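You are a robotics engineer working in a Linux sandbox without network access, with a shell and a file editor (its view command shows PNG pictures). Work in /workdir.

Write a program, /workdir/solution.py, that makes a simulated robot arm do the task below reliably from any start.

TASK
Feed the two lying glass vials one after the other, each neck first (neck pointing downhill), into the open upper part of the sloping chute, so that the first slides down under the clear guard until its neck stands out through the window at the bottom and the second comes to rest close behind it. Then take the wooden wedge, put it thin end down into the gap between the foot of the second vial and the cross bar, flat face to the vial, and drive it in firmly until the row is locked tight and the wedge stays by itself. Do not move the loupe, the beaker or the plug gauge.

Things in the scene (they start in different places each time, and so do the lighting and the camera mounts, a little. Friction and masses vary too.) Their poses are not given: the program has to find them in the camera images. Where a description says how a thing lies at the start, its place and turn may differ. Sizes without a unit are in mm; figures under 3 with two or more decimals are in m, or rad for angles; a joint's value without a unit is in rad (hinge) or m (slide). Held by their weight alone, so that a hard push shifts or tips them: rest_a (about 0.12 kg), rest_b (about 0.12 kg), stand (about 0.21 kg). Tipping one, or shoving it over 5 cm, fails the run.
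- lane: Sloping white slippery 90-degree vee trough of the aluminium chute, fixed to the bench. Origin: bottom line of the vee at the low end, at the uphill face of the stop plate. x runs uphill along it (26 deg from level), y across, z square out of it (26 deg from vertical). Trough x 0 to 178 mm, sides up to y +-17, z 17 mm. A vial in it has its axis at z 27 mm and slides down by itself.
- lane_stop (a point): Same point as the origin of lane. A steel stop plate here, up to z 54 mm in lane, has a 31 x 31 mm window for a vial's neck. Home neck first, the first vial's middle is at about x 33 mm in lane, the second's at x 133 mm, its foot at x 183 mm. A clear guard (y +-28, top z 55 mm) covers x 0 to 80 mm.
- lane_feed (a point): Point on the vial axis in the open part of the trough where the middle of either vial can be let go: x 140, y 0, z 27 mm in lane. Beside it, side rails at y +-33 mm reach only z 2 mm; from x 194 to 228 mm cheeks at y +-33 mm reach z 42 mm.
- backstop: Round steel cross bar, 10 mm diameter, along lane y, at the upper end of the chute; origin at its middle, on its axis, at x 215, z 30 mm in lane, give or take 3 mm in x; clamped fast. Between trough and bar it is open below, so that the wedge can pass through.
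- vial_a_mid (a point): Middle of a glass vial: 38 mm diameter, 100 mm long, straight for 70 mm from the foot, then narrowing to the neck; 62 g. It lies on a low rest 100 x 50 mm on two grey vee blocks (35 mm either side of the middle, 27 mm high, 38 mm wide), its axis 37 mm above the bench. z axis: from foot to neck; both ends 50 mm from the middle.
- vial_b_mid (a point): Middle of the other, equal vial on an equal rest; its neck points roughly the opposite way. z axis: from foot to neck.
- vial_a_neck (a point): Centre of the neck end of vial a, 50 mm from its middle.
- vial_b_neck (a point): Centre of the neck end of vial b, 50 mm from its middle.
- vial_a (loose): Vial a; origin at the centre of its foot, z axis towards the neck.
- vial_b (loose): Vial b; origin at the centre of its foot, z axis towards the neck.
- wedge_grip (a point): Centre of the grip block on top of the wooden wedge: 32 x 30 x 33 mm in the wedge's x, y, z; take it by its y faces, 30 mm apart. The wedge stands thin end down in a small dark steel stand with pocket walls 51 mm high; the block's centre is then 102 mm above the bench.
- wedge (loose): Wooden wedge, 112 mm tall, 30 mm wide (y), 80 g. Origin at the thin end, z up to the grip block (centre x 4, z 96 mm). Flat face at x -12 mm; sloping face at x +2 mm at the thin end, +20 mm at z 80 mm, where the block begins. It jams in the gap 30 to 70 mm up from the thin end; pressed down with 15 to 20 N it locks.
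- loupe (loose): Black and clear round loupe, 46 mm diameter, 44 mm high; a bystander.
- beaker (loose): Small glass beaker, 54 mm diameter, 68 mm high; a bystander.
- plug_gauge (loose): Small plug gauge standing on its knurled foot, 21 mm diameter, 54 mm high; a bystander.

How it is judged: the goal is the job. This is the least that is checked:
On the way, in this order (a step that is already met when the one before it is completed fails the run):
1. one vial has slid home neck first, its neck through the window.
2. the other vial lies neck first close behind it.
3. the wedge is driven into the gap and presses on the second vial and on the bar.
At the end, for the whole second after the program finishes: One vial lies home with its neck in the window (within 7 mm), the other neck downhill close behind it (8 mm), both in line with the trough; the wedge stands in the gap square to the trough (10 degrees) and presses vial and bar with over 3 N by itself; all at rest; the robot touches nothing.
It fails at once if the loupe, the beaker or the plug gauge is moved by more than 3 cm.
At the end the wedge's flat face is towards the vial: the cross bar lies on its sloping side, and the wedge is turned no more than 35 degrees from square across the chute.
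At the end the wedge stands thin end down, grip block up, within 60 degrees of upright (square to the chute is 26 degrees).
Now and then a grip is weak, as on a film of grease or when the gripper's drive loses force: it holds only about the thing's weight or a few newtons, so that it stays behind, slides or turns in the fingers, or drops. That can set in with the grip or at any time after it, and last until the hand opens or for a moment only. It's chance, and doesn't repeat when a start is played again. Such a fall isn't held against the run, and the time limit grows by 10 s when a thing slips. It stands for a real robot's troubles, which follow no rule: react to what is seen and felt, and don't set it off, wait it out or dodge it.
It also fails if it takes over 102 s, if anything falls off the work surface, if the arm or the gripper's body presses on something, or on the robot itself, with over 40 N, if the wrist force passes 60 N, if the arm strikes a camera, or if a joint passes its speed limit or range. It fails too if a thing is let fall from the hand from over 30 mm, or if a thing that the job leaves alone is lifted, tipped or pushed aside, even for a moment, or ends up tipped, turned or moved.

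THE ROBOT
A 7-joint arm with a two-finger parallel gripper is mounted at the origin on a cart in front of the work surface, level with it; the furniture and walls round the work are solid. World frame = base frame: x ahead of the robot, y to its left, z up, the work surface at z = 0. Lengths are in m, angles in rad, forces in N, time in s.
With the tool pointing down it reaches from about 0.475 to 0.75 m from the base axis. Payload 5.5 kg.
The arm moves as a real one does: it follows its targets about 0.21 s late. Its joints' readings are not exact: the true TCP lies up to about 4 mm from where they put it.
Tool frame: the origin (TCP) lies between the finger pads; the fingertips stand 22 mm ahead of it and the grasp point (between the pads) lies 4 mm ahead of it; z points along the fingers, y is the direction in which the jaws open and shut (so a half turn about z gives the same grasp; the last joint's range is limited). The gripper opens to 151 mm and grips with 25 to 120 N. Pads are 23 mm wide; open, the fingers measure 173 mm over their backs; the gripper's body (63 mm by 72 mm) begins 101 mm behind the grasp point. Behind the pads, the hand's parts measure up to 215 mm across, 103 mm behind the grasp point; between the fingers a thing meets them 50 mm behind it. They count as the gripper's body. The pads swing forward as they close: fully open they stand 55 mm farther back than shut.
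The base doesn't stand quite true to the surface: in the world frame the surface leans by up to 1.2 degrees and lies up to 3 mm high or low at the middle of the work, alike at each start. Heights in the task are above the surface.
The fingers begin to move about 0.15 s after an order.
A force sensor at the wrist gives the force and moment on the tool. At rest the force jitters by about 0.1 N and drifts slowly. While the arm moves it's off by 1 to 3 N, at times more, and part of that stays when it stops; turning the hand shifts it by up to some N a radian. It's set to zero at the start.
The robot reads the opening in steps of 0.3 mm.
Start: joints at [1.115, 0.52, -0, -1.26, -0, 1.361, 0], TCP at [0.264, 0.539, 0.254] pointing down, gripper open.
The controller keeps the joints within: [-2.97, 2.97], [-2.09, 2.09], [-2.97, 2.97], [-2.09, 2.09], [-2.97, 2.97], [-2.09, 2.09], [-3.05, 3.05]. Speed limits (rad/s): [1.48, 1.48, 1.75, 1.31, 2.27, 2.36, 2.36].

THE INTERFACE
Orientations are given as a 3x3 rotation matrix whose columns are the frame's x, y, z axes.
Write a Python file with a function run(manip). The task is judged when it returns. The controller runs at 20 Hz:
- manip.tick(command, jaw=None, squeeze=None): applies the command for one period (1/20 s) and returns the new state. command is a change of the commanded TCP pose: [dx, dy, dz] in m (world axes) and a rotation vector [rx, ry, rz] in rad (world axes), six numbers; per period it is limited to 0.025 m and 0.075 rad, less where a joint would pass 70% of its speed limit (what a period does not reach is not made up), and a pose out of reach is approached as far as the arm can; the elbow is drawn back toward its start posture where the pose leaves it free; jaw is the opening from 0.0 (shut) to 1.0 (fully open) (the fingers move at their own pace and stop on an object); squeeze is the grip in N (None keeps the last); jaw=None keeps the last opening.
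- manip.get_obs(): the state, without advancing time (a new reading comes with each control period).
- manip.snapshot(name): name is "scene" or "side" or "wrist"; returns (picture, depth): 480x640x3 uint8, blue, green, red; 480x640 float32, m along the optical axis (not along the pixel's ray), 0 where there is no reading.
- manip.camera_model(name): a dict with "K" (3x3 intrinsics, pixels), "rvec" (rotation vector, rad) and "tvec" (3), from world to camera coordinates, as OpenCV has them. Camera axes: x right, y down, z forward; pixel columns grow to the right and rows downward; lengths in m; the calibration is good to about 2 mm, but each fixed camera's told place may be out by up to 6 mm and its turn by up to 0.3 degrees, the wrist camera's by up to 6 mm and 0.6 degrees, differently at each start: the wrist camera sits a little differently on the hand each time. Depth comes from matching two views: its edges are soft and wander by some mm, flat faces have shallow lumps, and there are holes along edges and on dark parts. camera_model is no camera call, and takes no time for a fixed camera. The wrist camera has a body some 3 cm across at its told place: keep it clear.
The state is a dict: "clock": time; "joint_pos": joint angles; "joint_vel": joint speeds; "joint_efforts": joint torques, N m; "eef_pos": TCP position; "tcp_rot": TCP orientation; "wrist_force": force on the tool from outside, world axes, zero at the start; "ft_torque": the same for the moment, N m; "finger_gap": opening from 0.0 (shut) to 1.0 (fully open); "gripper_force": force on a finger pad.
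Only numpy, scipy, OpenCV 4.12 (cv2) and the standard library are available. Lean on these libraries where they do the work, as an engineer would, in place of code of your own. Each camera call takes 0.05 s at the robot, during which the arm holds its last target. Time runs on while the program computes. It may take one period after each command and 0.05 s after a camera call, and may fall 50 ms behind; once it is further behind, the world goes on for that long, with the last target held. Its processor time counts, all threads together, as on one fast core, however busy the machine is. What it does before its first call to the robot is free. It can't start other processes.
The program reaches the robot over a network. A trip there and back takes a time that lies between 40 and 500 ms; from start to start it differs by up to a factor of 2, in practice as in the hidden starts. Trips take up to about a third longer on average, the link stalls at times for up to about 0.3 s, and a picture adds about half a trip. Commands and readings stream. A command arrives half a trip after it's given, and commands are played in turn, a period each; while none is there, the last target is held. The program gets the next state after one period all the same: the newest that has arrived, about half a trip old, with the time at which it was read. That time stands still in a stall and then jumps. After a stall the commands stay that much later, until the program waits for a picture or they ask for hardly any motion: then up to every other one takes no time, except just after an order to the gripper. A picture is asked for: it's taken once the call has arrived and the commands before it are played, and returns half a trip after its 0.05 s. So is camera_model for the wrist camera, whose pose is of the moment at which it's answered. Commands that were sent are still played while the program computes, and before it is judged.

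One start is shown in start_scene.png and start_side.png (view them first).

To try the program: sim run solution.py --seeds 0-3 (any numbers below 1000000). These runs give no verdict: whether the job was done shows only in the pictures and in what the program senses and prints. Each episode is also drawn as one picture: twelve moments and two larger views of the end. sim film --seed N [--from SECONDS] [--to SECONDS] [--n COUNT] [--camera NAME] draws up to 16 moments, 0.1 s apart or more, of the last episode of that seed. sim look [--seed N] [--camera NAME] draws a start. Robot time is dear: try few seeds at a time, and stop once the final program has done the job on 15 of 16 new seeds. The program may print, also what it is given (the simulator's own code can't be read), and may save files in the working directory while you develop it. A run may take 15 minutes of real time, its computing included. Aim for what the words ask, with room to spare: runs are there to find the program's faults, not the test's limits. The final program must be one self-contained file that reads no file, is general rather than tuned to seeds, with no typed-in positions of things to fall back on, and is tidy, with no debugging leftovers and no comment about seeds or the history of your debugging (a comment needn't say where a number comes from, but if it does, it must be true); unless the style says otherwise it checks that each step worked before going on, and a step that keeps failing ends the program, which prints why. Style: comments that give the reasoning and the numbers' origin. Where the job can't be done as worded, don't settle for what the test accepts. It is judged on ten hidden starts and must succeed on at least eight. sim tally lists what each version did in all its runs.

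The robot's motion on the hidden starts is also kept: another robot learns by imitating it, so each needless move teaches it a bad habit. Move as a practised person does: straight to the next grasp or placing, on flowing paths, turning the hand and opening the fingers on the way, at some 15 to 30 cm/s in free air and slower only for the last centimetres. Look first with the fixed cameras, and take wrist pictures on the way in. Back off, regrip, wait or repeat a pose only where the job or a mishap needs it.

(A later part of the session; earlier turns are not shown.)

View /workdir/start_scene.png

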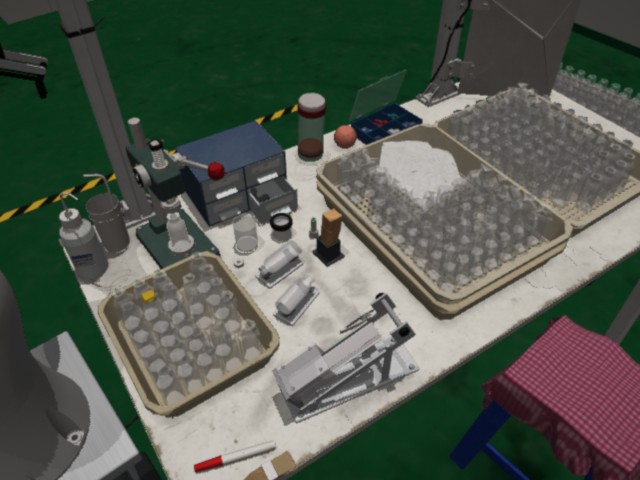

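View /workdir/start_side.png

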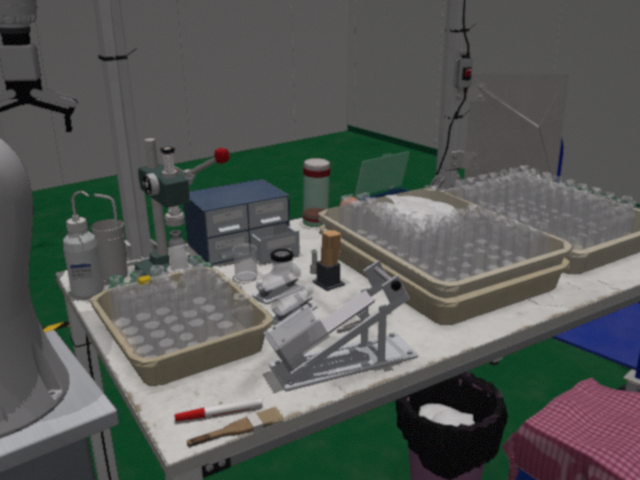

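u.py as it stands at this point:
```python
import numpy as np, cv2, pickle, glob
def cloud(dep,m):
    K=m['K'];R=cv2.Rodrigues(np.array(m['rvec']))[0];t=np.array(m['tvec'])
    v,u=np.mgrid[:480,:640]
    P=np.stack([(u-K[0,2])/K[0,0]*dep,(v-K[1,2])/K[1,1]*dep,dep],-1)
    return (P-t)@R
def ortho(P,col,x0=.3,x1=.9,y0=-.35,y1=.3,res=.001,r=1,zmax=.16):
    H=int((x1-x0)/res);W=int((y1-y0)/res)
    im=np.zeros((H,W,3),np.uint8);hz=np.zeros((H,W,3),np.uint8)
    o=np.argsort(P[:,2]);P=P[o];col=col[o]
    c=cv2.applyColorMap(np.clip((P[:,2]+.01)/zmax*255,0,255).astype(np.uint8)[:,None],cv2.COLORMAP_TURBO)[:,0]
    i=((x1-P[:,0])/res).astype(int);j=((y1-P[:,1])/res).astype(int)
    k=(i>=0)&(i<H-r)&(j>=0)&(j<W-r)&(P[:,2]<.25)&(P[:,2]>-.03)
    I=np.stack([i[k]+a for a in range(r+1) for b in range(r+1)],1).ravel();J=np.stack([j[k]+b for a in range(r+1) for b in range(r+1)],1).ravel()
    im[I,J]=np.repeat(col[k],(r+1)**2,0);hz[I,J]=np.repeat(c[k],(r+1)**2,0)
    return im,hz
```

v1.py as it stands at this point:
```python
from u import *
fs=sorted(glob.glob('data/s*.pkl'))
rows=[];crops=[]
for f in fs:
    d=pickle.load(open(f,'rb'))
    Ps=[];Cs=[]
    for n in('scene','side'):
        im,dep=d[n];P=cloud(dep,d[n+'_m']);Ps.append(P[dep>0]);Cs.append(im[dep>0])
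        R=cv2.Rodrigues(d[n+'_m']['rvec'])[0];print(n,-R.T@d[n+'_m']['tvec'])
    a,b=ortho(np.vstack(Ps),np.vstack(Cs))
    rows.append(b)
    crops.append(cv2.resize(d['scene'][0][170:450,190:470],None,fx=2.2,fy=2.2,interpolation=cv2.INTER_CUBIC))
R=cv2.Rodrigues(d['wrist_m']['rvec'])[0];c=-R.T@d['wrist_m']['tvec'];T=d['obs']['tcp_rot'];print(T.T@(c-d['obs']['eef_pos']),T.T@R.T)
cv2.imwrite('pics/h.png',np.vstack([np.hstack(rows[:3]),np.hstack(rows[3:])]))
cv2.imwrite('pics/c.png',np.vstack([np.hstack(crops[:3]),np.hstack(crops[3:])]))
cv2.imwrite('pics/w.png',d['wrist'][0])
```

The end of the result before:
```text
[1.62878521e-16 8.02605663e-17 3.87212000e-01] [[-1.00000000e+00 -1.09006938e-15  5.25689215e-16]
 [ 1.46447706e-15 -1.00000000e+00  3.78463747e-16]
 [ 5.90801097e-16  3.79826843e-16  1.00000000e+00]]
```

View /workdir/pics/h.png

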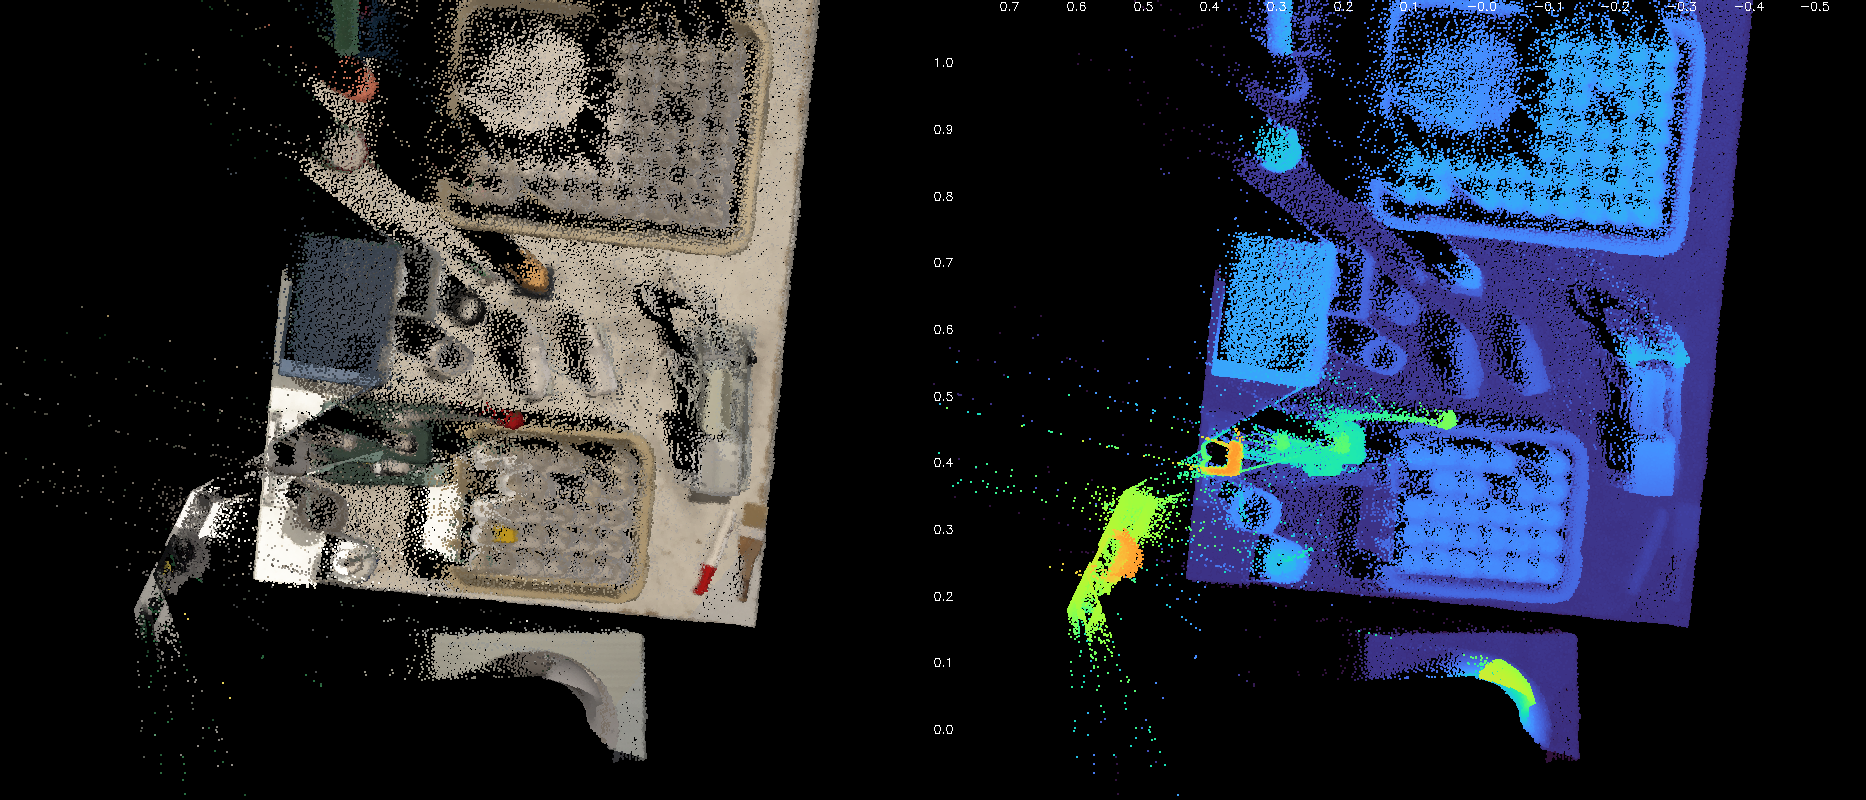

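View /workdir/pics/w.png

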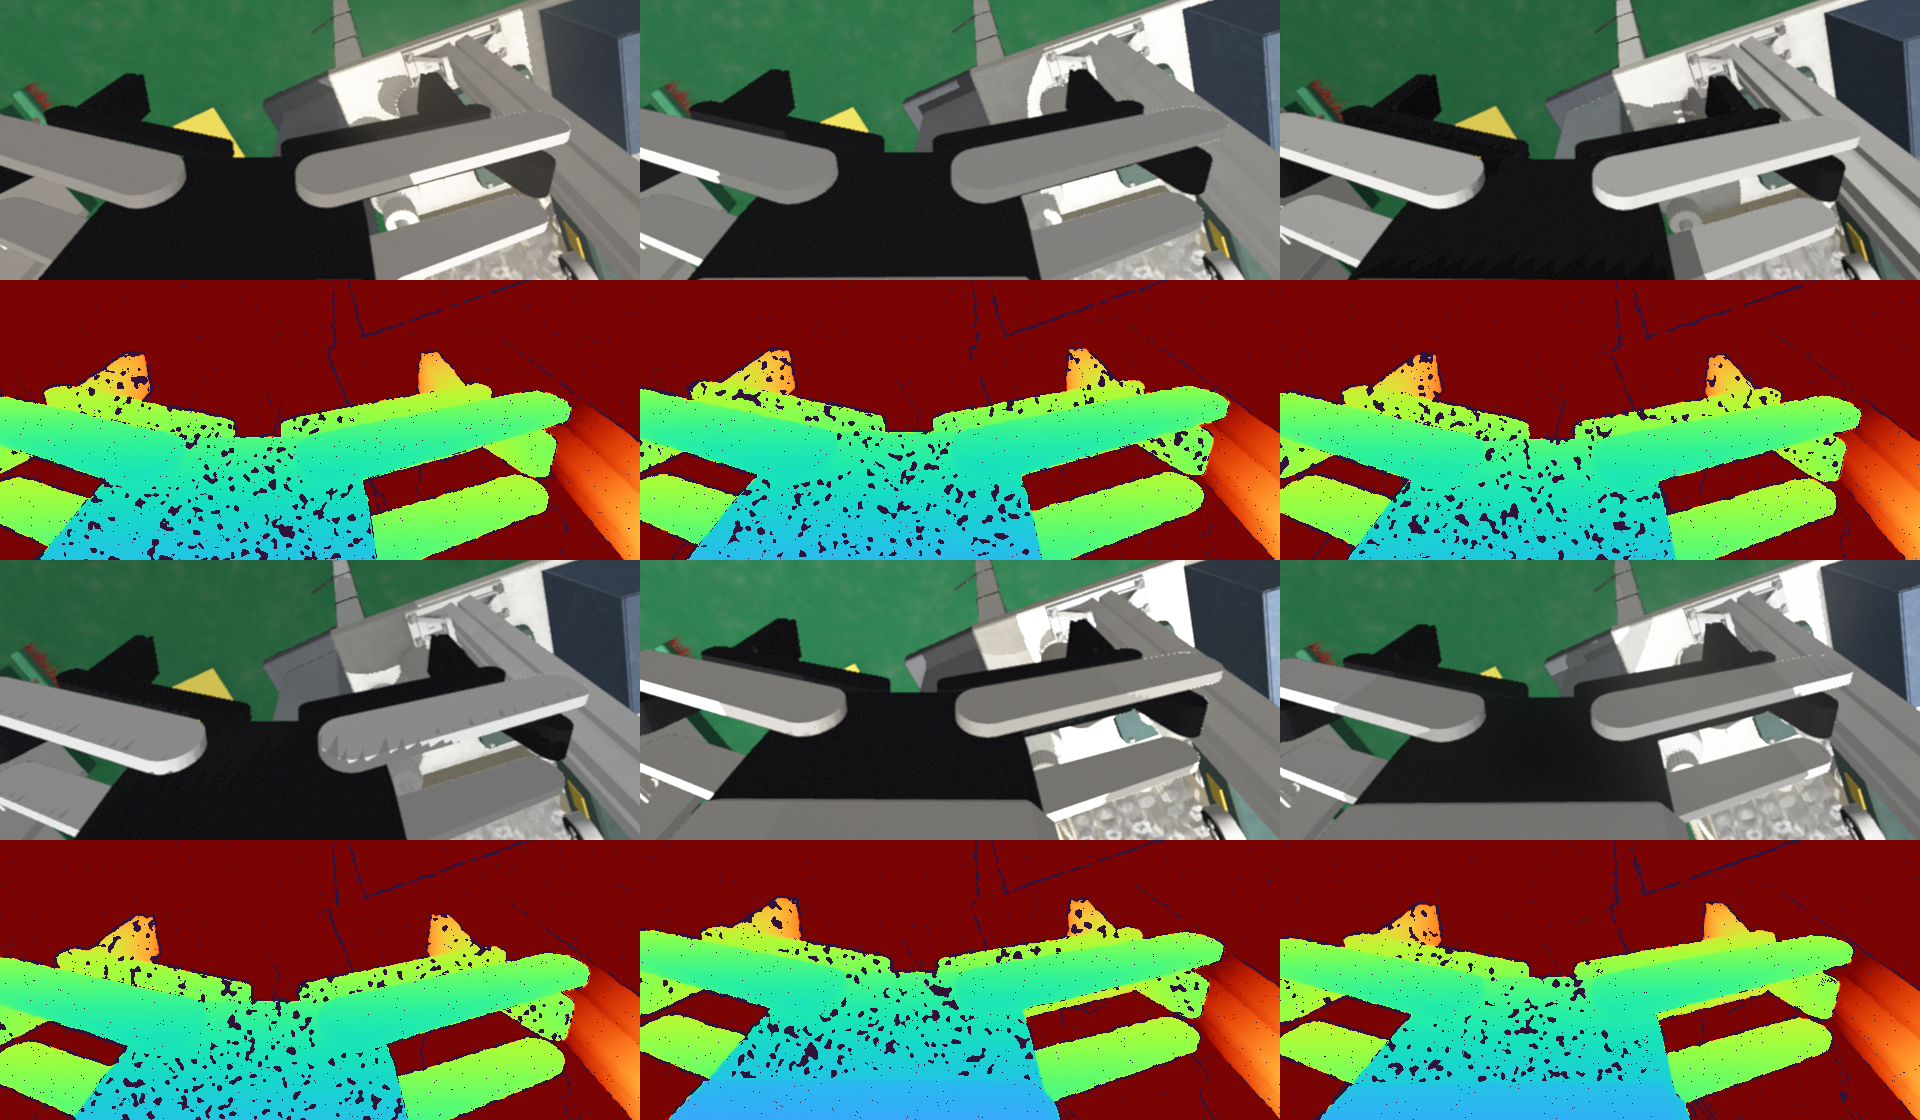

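```bash
cd /workdir; cat > v3.py <<'E'
from u import *
fs=sorted(glob.glob('data/s*.pkl'))
out=[]
for f in fs[:2]:
  d=pickle.load(open(f,'rb'))
  Ps=[];Cs=[]
  for n in('scene','side'):
    im,dep=d[n];P=cloud(dep,d[n+'_m']);Ps.append(P[dep>0]);Cs.append(im[dep>0])
  P=np.vstack(Ps);C=np.vstack(Cs)
  k=(P[:,0]>.2)&(P[:,0]<.7)&(P[:,1]>-.35)&(P[:,1]<.5)&(P[:,2]>-.02)
  P=P[k];C=C[k]
  im=np.full((750,900,3),255,np.uint8)
  i=np.clip(((.72-P[:,2])*1000).astype(int),0,748);j=((.52-P[:,1])*1000).astype(int)
  c=cv2.applyColorMap(((P[:,0]-.2)/.5*255).astype(np.uint8)[:,None],cv2.COLORMAP_TURBO)[:,0]
  for a in(0,1):
    for b in (0,1): im[i+a,j+b]=c
  for z in np.arange(0,.71,.1): cv2.putText(im,'%.1f'%z,(0,int((.72-z)*1000)),0,.4,0)
  for y in np.arange(-.3,.5,.1): cv2.putText(im,'%.1f'%y,(int((.52-y)*1000),10),0,.4,0)
  out.append(im)
  red=(C[:,2]>80)&(C[:,1]<40)&(P[:,2]>.2);print(np.percentile(P[red],[5,50,95],axis=0))
cv2.imwrite('pics/h.png',np.hstack(out))
E
python3 v3.py
```

View /workdir/pics/h.png

```text
[[0.45978574 0.01987999 0.30147587]
 [0.4683208  0.02705258 0.31394032]
 [0.48132857 0.04780294 0.32155443]]
[[0.46016529 0.02176887 0.30672401]
 [0.46636318 0.03244005 0.31496543]
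 [0.47761904 0.05194262 0.3196039 ]]
```

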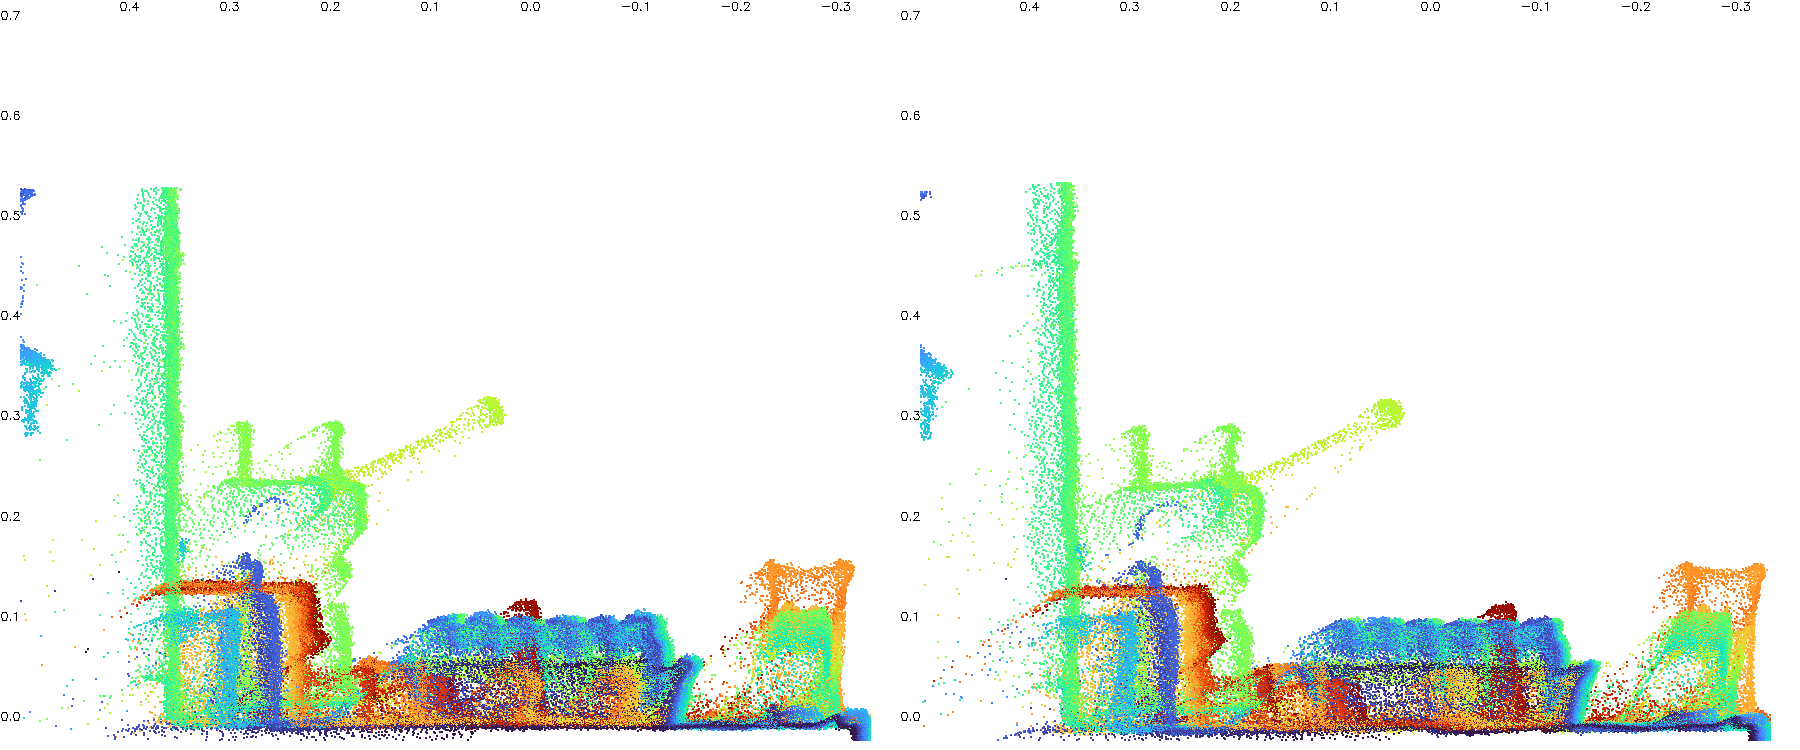

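```bash
cd /workdir; cat > cap2.py <<'E'
import numpy as np, pickle, time, os
from scipy.spatial.transform import Rotation as Ro, RotationSpline
from scipy.interpolate import CubicSpline
def down(yaw,tilt=0):
    return (Ro.from_euler('z',yaw)*Ro.from_euler('y',-tilt)*Ro.from_euler('x',np.pi)).as_matrix()
def run(manip):
    d={};log=[]
    o=manip.get_obs()
    for n in ("scene","side","wrist"):
        d[n]=manip.snapshot(n); d[n+"_m"]=manip.camera_model(n)
    d["obs"]=o; d['views']=[]
    S={'p':o['eef_pos'].copy(),'R':o['tcp_rot'].copy()}
    def tick(p,R,jaw=None):
        o=manip.tick(np.r_[p-S['p'],Ro.from_matrix(R@S['R'].T).as_rotvec()],jaw=jaw)
        S['p'],S['R']=p,R;log.append((p,R,o));return o
    def go(ws,T,jaw=None):
        P=np.array([S['p']]+[w[0] for w in ws]);Rs=Ro.from_matrix([S['R']]+[w[1] for w in ws])
        s=np.r_[0,np.cumsum(np.linalg.norm(np.diff(P,axis=0),axis=1)+1e-4)];s/=s[-1]
        c=CubicSpline(s,P,bc_type='natural');r=RotationSpline(s,Rs)
        n=int(T*20)
        for i in range(1,n+1):
            u=.5-.5*np.cos(np.pi*i/n);tick(c(u),r(u).as_matrix(),jaw)
    def shot(w=10,jaw=None):
        for _ in range(w):tick(S['p'],S['R'],jaw)
        im,dep=manip.snapshot('wrist');o=manip.get_obs();m=manip.camera_model('wrist')
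        d['views'].append((im,dep,m,o));print(o['clock'],np.round((o['eef_pos']-S['p'])*1e3,2),np.round(Ro.from_matrix(o['tcp_rot']@S['R'].T).as_rotvec(),4),o['joint_pos'].round(2),o['wrist_force'].round(1),o['finger_gap'])
    pol=lambda r,a,z:(np.array([r*np.cos(a),r*np.sin(a),z]),down(a))
    go([pol(.42,1.02,.35),pol(.36,.72,.39),pol(.38,.2,.39),(np.array([.48,-.08,.32]),down(-.1)),(np.array([.55,-.09,.21]),down(-.1))],5.5,.45)
    shot()
    go([(np.array([.56,-.05,.13]),down(0))],1);shot()
    go([(np.array([.65,-.04,.18]),down(0))],1);shot()
    go([(np.array([.55,-.15,.24]),down(0,.2)),(np.array([.48,-.27,.22]),down(-.2,.454))],2.5,.25);shot()
    go([(np.array([.53,-.28,.24]),down(-.2,.454))],1,0);shot(20)
    d['log']=log
    pickle.dump(d,open(f"/workdir/data/e_{d['scene_m']['tvec'][0]:.5f}.pkl","wb"))
E
time sim run cap2.py --seeds 0-3; ls data pics
```

```text
seed 0: ran (17.9 s)
  peaks (forces smoothed over 0.04 s; joint_speed as a share of its limit): {'wrist_N': 0.95, 'joint_speed': 0.4}
  printed:
    6.9583 [-0.02 -0.01  0.  ] [0. 0. 0.] [-0.01  0.46 -0.21 -1.48  0.1   1.21 -0.14] [ 0.2 -0.2 -0.1] 0.44960212201591515
    8.8167 [-0.01 -0.02  0.03] [-0.  0. -0.] [-0.02  0.54 -0.09 -1.56  0.06  1.04 -0.13] [ 0.1 -0.2 -0.2] 0.44960212201591515
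    10.7 [-0.04 -0.01 -0.03] [-0.  0.  0.] [-0.03  0.69 -0.05 -1.17  0.03  1.28 -0.08] [ 0.5 -0.2 -0.1] 0.44960212201591515
    14.0167 [0.01 0.02 0.01] [0.     0.0001 0.    ] [-0.54  0.12 -0.11 -2.    0.35  0.64 -0.69] [ 0.4 -0.3  0.5] 0.24952917771883293
    16.375 [-0. -0. -0.] [-0.  0. -0.] [-0.55  0.2  -0.05 -1.85  0.29  0.69 -0.58] [ 0.2 -0.5 -0.1] 0.0
seed 1: ran (17.49 s, 0.06 s of it while the program computed)
  peaks (forces smoothed over 0.04 s; joint_speed as a share of its limit): {'wrist_N': 0.94, 'joint_speed': 0.43}
  printed:
    6.8167 [-0.01 -0.    0.01] [ 0.  0. -0.] [-0.01  0.46 -0.21 -1.48  0.1   1.21 -0.14] [-0.3  0.1 -0. ] 0.44960212201591515
    8.6 [-0.01 -0.02  0.04] [-0.      0.     -0.0001] [-0.02  0.54 -0.1  -1.56  0.06  1.04 -0.13] [-0.5  0.2  0. ] 0.44960212201591515
    10.375 [-0.05 -0.   -0.03] [-0. -0.  0.] [-0.03  0.69 -0.05 -1.17  0.03  1.28 -0.08] [-0.2  0.2 -0. ] 0.44960212201591515
    13.6583 [0.01 0.03 0.01] [0.     0.0001 0.    ] [-0.55  0.12 -0.1  -2.    0.35  0.64 -0.69] [-0.3  0.3 -0. ] 0.24952917771883293
    15.9917 [ 0.  0. -0.] [-0. -0.  0.] [-0.56  0.2  -0.04 -1.85  0.28  0.69 -0.58] [-0.3 -0.2 -0.2] 0.0
seed 2: ran (17.89 s)
  peaks (forces smoothed over 0.04 s; joint_speed as a share of its limit): {'wrist_N': 1.56, 'joint_speed': 0.43}
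  printed:
    6.9417 [-0.01 -0.01  0.01] [-0.  0. -0.] [-0.01  0.46 -0.21 -1.48  0.1   1.21 -0.14] [-0.2  0.   0.1] 0.44960212201591515
    8.7917 [-0.01 -0.02  0.04] [-0.      0.     -0.0001] [-0.02  0.55 -0.1  -1.56  0.06  1.04 -0.13] [-0.  -0.2  0.2] 0.44960212201591515
    10.7417 [-0.04 -0.01 -0.03] [-0. -0. -0.] [-0.03  0.69 -0.05 -1.17  0.03  1.28 -0.08] [-0.4  0.1 -0.2] 0.44960212201591515
    14.0833 [0.01 0.02 0.  ] [0.     0.0001 0.    ] [-0.54  0.12 -0.12 -2.    0.35  0.64 -0.69] [-0.1  0.  -0. ] 0.24952917771883293
    16.425 [ 0.  0. -0.] [ 0. -0.  0.] [-0.55  0.2  -0.06 -1.85  0.29  0.69 -0.58] [-0.1  0.1  0.3] 0.0
seed 3: ran (17.59 s, 0.07 s of it while the program computed)
  peaks (forces smoothed over 0.04 s; joint_speed as a share of its limit): {'wrist_N': 0.97, 'joint_speed': 0.43}
  printed:
    6.825 [-0.01 -0.01  0.01] [-0.  0.  0.] [-0.01  0.46 -0.21 -1.48  0.1   1.21 -0.14] [-0.2 -0.1 -0.2] 0.44960212201591515
    8.6583 [-0.01 -0.03  0.04] [-0.      0.     -0.0001] [-0.02  0.54 -0.1  -1.56  0.06  1.04 -0.13] [-0.1 -0.1 -0.2] 0.44960212201591515
    10.4417 [-0.05 -0.01 -0.03] [-0. -0.  0.] [-0.03  0.69 -0.05 -1.17  0.03  1.28 -0.08] [-0.2 -0.3 -0.5] 0.44960212201591515
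    13.775 [0.02 0.03 0.  ] [0.     0.0001 0.    ] [-0.54  0.12 -0.11 -2.    0.35  0.64 -0.69] [-0.  -0.2 -0.1] 0.24952917771883293
    16.0667 [ 0. -0. -0.] [-0. -0. -0.] [-0.55  0.2  -0.06 -1.85  0.29  0.69 -0.58] [-0.1 -0.  -0.2] 0.0
seed 0 drawn, picture: /workdir/pics/film_10_0.png
seed 1 drawn, picture: /workdir/pics/film_10_1.png
seed 2 drawn, picture: /workdir/pics/film_10_2.png
seed 3 drawn, picture: /workdir/pics/film_10_3.png
4 run
data:
e_-0.50496.pkl
e_-0.51798.pkl
e_-0.51881.pkl
e_-0.52236.pkl
s0_864.pkl
s1_869.pkl
s2_866.pkl
s3_865.pkl
s4_904.pkl
s5_901.pkl

pics:
c.png
film_10_0.png
film_10_1.png
film_10_2.png
film_10_3.png
h.png
w.png

real	0m55.492s
user	0m0.054s
sys	0m0.008s
```

```bash
cd /workdir; cat > v4.py <<'E'
from u import *
fs=sorted(glob.glob('data/e_*.pkl'))
for k,f in enumerate(fs[:2]):
  d=pickle.load(open(f,'rb'))
  ims=[v[0] for v in d['views']];ims.append(cv2.applyColorMap(np.clip((d['views'][3][1]-.1)/.35*255,0,255).astype(np.uint8),cv2.COLORMAP_TURBO))
  cv2.imwrite(f'pics/w{k}.png',np.vstack([np.hstack(ims[:3]),np.hstack(ims[3:])]))
  hs=[]
  for i in (0,1,3):
    im,dep,m,o=d['views'][i];P=cloud(dep,m)
    hs.append(np.vstack(ortho(P[dep>0],im[dep>0],.33,.76,-.36,.12,.00075,r=1)))
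  cv2.imwrite(f'pics/h{k}.png',np.hstack(hs))
E
python3 v4.py
```

View /workdir/pics/w0.png

View /workdir/pics/h0.png

View /workdir/pics/film_10_0.png

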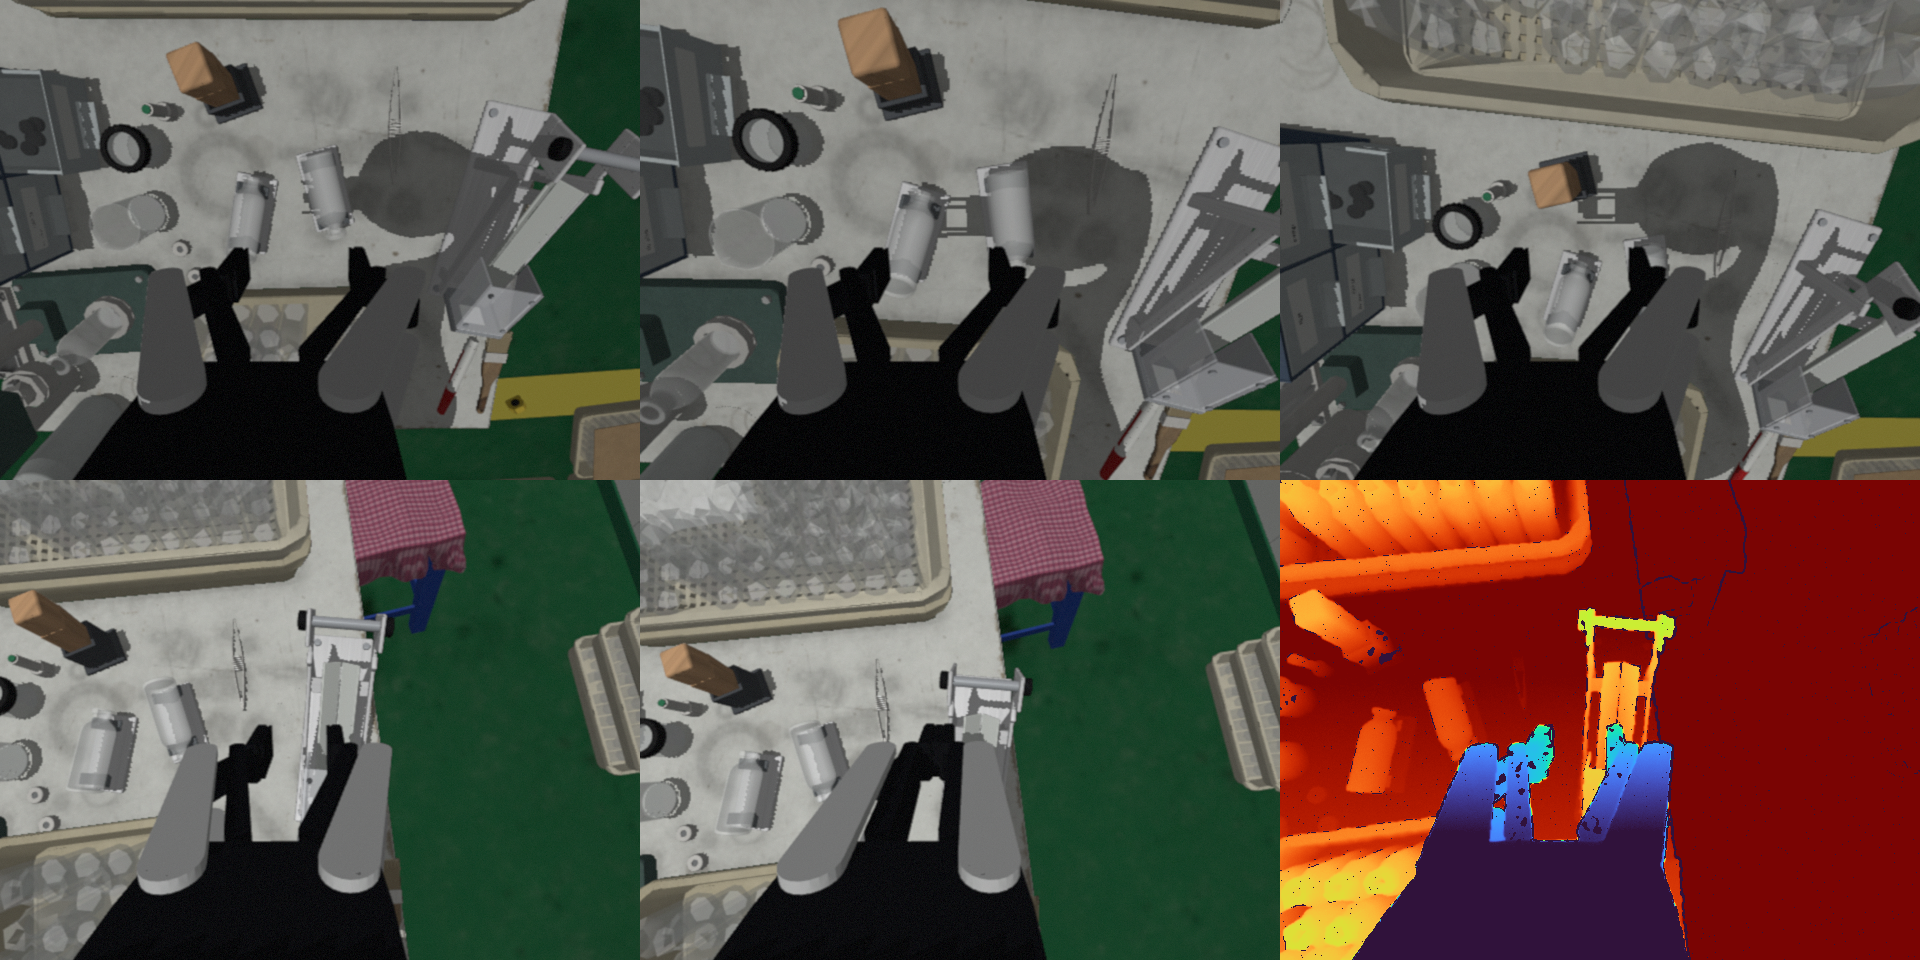

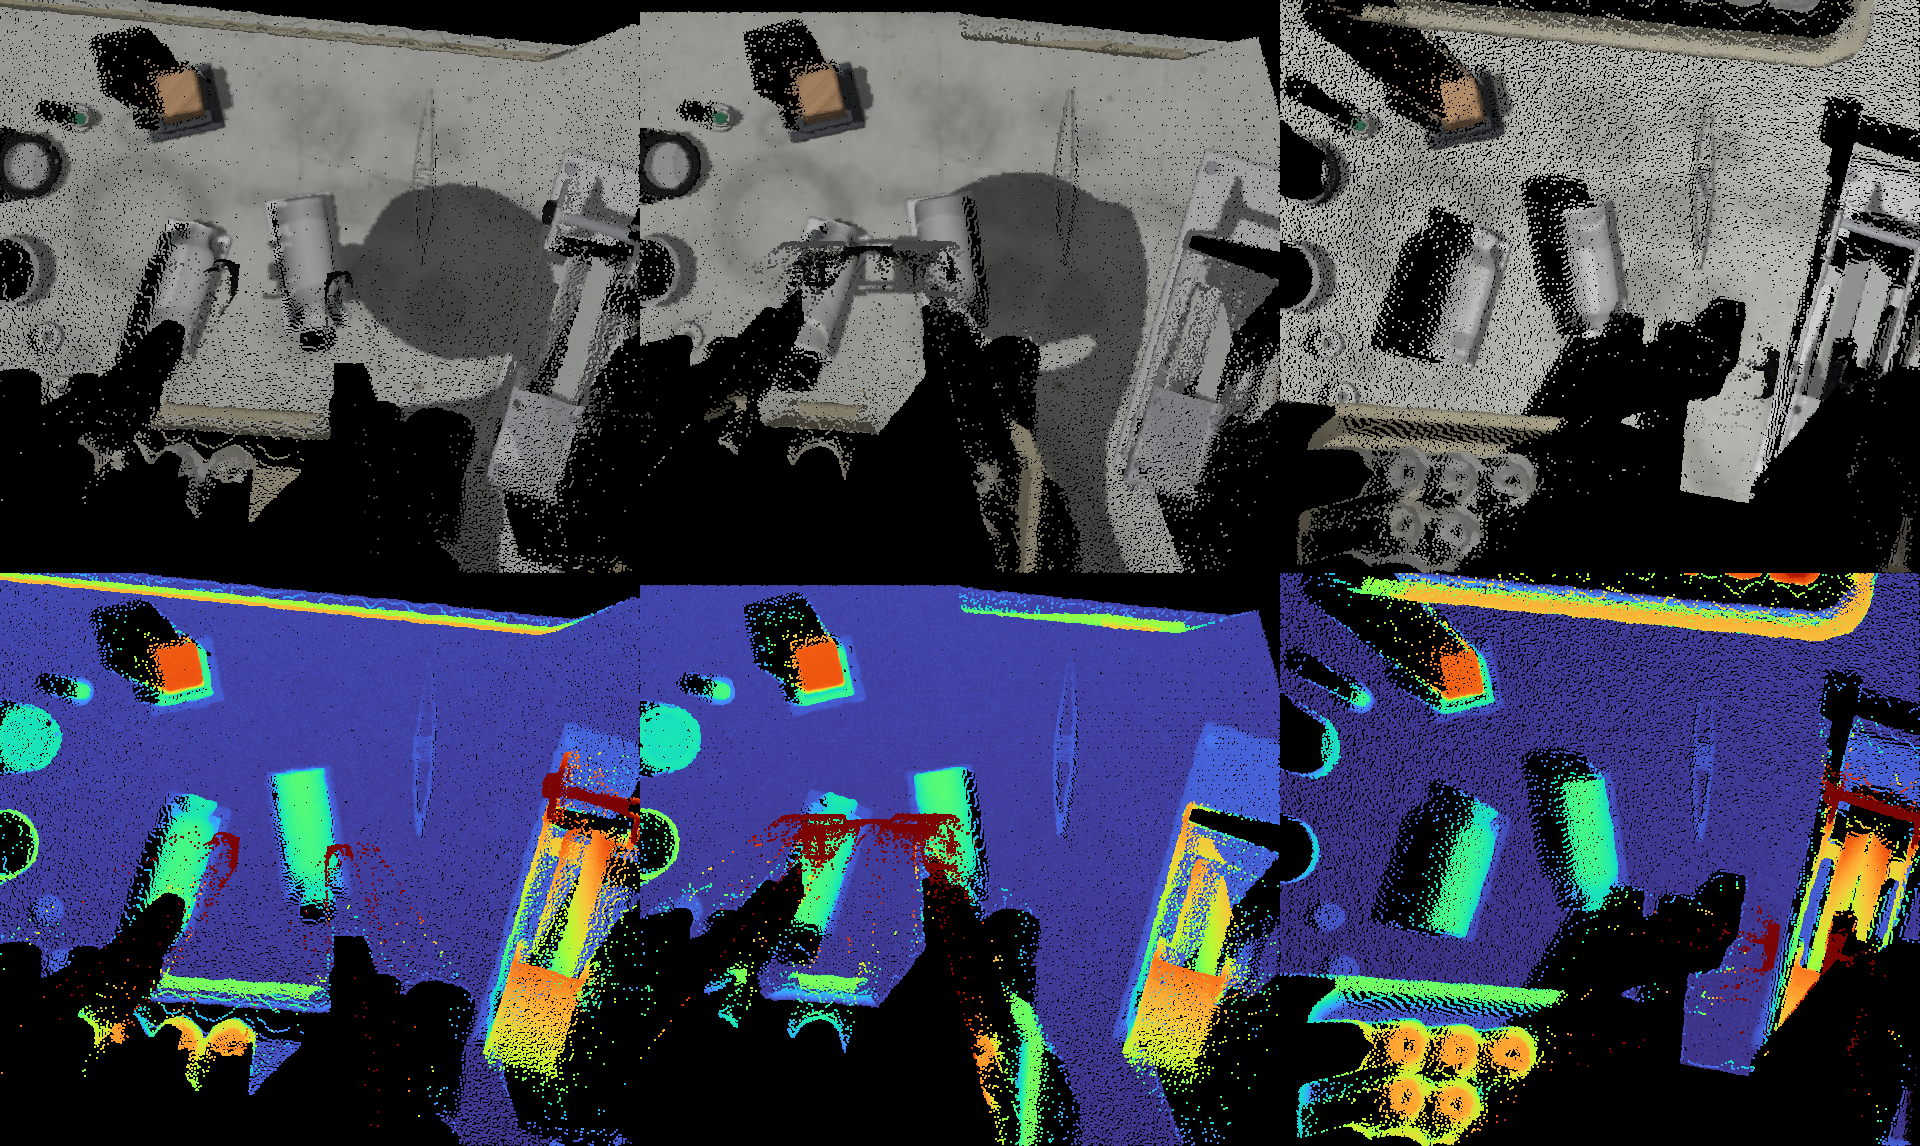

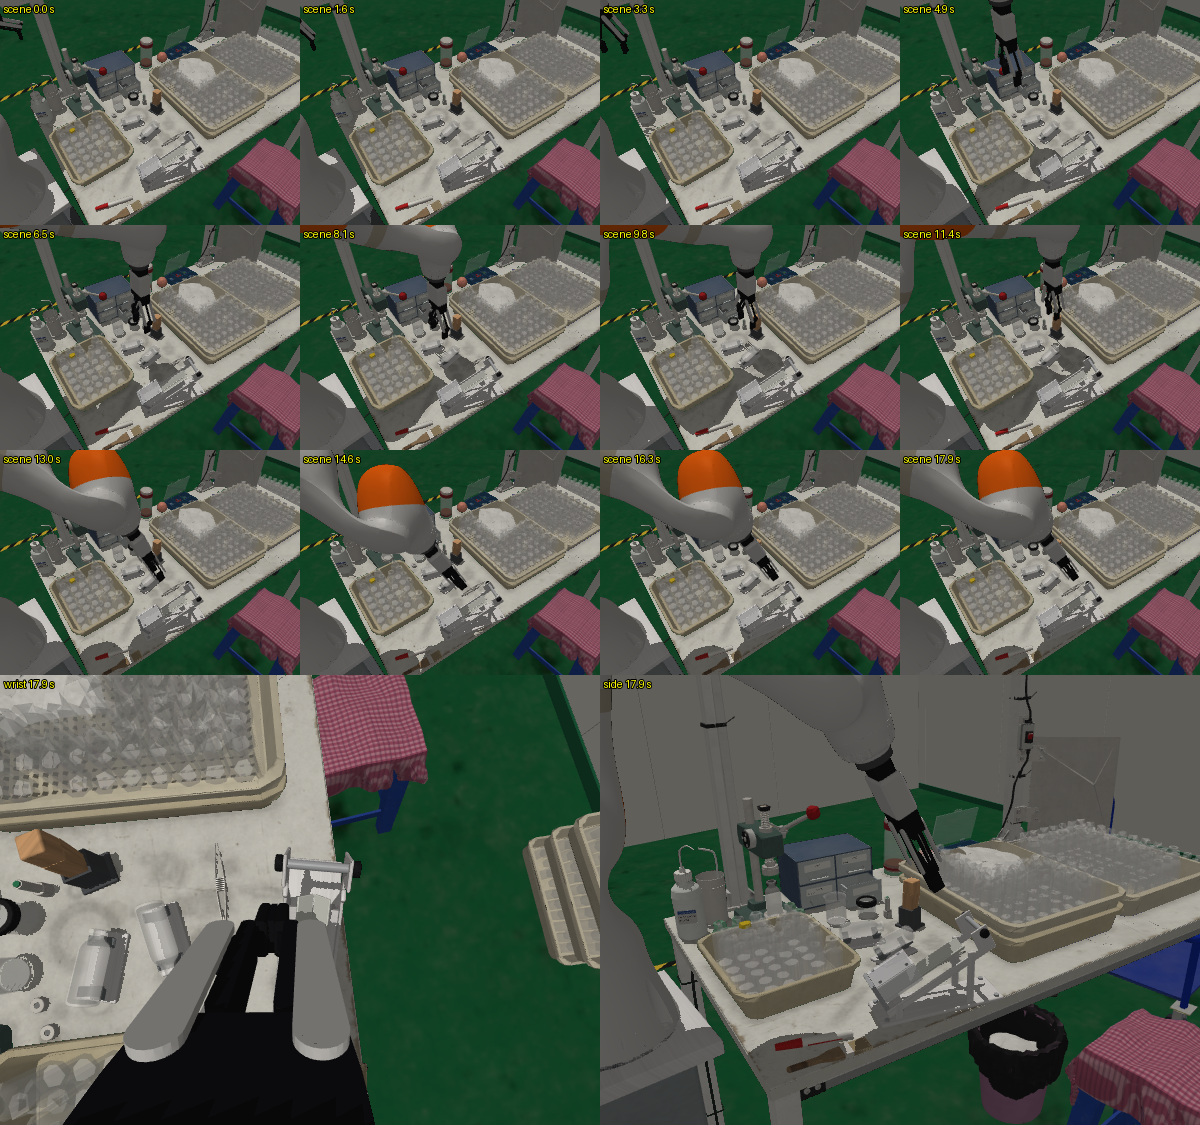

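```bash
cd /workdir; cat > v5.py <<'E'
from u import *
def plot(P,a,b,c,ra,rb,rc,s=5000):
    W=int((ra[1]-ra[0])*s);H=int((rb[1]-rb[0])*s)
    im=np.full((H,W,3),255,np.uint8)
    for x in np.arange(np.ceil(ra[0]*100),ra[1]*100): j=int((x/100-ra[0])*s);im[:,min(j,W-1)]=210;cv2.putText(im,'%d'%(x*10),(j,10),0,.33,0)
    for x in np.arange(np.ceil(rb[0]*100),rb[1]*100): j=int((rb[1]-x/100)*s);im[min(j,H-1)]=210;cv2.putText(im,'%d'%(x*10),(0,j),0,.33,0)
    k=(P[:,a]>ra[0])&(P[:,a]<ra[1]-2/s)&(P[:,b]>rb[0]+2/s)&(P[:,b]<rb[1])&(P[:,c]>rc[0])&(P[:,c]<rc[1]);P=P[k];P=P[np.argsort(P[:,c])]
    if len(P)==0: return im
    col=cv2.applyColorMap(((P[:,c]-rc[0])/(rc[1]-rc[0])*255).astype(np.uint8)[:,None],cv2.COLORMAP_TURBO)[:,0]
    i=((rb[1]-P[:,b])*s).astype(int);j=((P[:,a]-ra[0])*s).astype(int)
    for x in(0,1):
        for y in (0,1): im[np.minimum(i+x,H-1),np.minimum(j+y,W-1)]=col
    return im
if __name__=='__main__':
  rows=[];cr=[]
  for f in sorted(glob.glob('data/e_*.pkl')):
    d=pickle.load(open(f,'rb'))
    im,dep,m,o=d['views'][0];P=cloud(dep,m)[dep>0];P=(P-o['eef_pos'])@o['tcp_rot']
    rows.append(np.vstack([plot(P,1,2,0,(-.07,.07),(-.09,.04),(-.02,.03),3400),plot(P[P[:,2]>-.1],0,2,1,(-.07,.07),(-.09,.04),(-.06,.06),3400)]))
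    cr.append(cv2.resize((np.sqrt(im[220:340,190:430]/255)*255).astype(np.uint8),(476,238),interpolation=cv2.INTER_CUBIC))
    for i in (0,1,2,3):
        im,dep,m,o=d['views'][i];P=cloud(dep,m)[dep>0];k=(abs(P[:,2])<.015)&(P[:,0]>.45)&(P[:,0]<.72)&(abs(P[:,1]+.05)<.2);Q=P[k]
        for t in (.01,.004,.002,.002):
            A=np.c_[Q[:,0]-.58,Q[:,1]+.05,np.ones(len(Q))];c=np.linalg.lstsq(A,Q[:,2])[0];r=A@c-Q[:,2];Q=Q[abs(r)<t]
        print(f,i,c.round(4),r.std().round(5))
    for n in('scene','side'):
        im,dep=d[n];P=cloud(dep,d[n+'_m'])[dep>0];k=(abs(P[:,2])<.02)&(P[:,0]>.25)&(P[:,0]<.72)&(abs(P[:,1]+.05)<.25);Q=P[k]
        for t in (.01,.004,.003,.003):
            A=np.c_[Q[:,0]-.58,Q[:,1]+.05,np.ones(len(Q))];c=np.linalg.lstsq(A,Q[:,2])[0];r=A@c-Q[:,2];Q=Q[abs(r)<t]
        print(f,n,c.round(4),r.std().round(5))
  cv2.imwrite('pics/h.png',np.vstack([np.hstack([r[:,:475] for r in rows]),np.hstack([c[:,:475] for c in cr])]))
E
python3 v5.py
```

View /workdir/pics/h.png

```text
data/e_-0.50496.pkl 0 [ 0.0074  0.0006 -0.0001] 0.0008
data/e_-0.50496.pkl 1 [ 0.0068  0.0006 -0.0005] 0.00075
data/e_-0.50496.pkl 2 [ 0.0067  0.0001 -0.0003] 0.00077
data/e_-0.50496.pkl 3 [ 0.0046 -0.0035 -0.0021] 0.00081
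data/e_-0.50496.pkl scene [0.0035 0.003  0.0051] 0.00152
data/e_-0.50496.pkl side [ 0.0063  0.0049 -0.0027] 0.00148
data/e_-0.51798.pkl 0 [ 0.0057 -0.0033  0.0007] 0.0008
data/e_-0.51798.pkl 1 [ 0.0058 -0.0033  0.0005] 0.00075
data/e_-0.51798.pkl 2 [ 0.0057 -0.0039  0.0008] 0.00077
data/e_-0.51798.pkl 3 [ 0.0033 -0.0058 -0.0001] 0.0008
data/e_-0.51798.pkl scene [ 0.0082 -0.0052 -0.004 ] 0.00153
data/e_-0.51798.pkl side [ 0.0112 -0.0094 -0.0029] 0.0015
data/e_-0.51881.pkl 0 [ 0.0081 -0.0129 -0.0038] 0.0008
data/e_-0.51881.pkl 1 [ 0.0089 -0.0128 -0.0035] 0.00075
data/e_-0.51881.pkl 2 [ 0.0089 -0.0134 -0.0035] 0.00077
data/e_-0.51881.pkl 3 [ 0.0052 -0.013  -0.0075] 0.00081
data/e_-0.51881.pkl scene [ 0.0082  0.0035 -0.002 ] 0.00153
data/e_-0.51881.pkl side [0.0119 0.006  0.0032] 0.0015
data/e_-0.52236.pkl 0 [ 0.0061 -0.0053 -0.0022] 0.0008
data/e_-0.52236.pkl 1 [ 0.0061 -0.0054 -0.0022] 0.00075
data/e_-0.52236.pkl 2 [ 0.0058 -0.0059 -0.002 ] 0.00077
data/e_-0.52236.pkl 3 [ 0.0031 -0.0087 -0.0049] 0.00081
data/e_-0.52236.pkl scene [0.0092 0.0031 0.0003] 0.0015
data/e_-0.52236.pkl side [ 0.0062  0.0044 -0.0017] 0.00156
```

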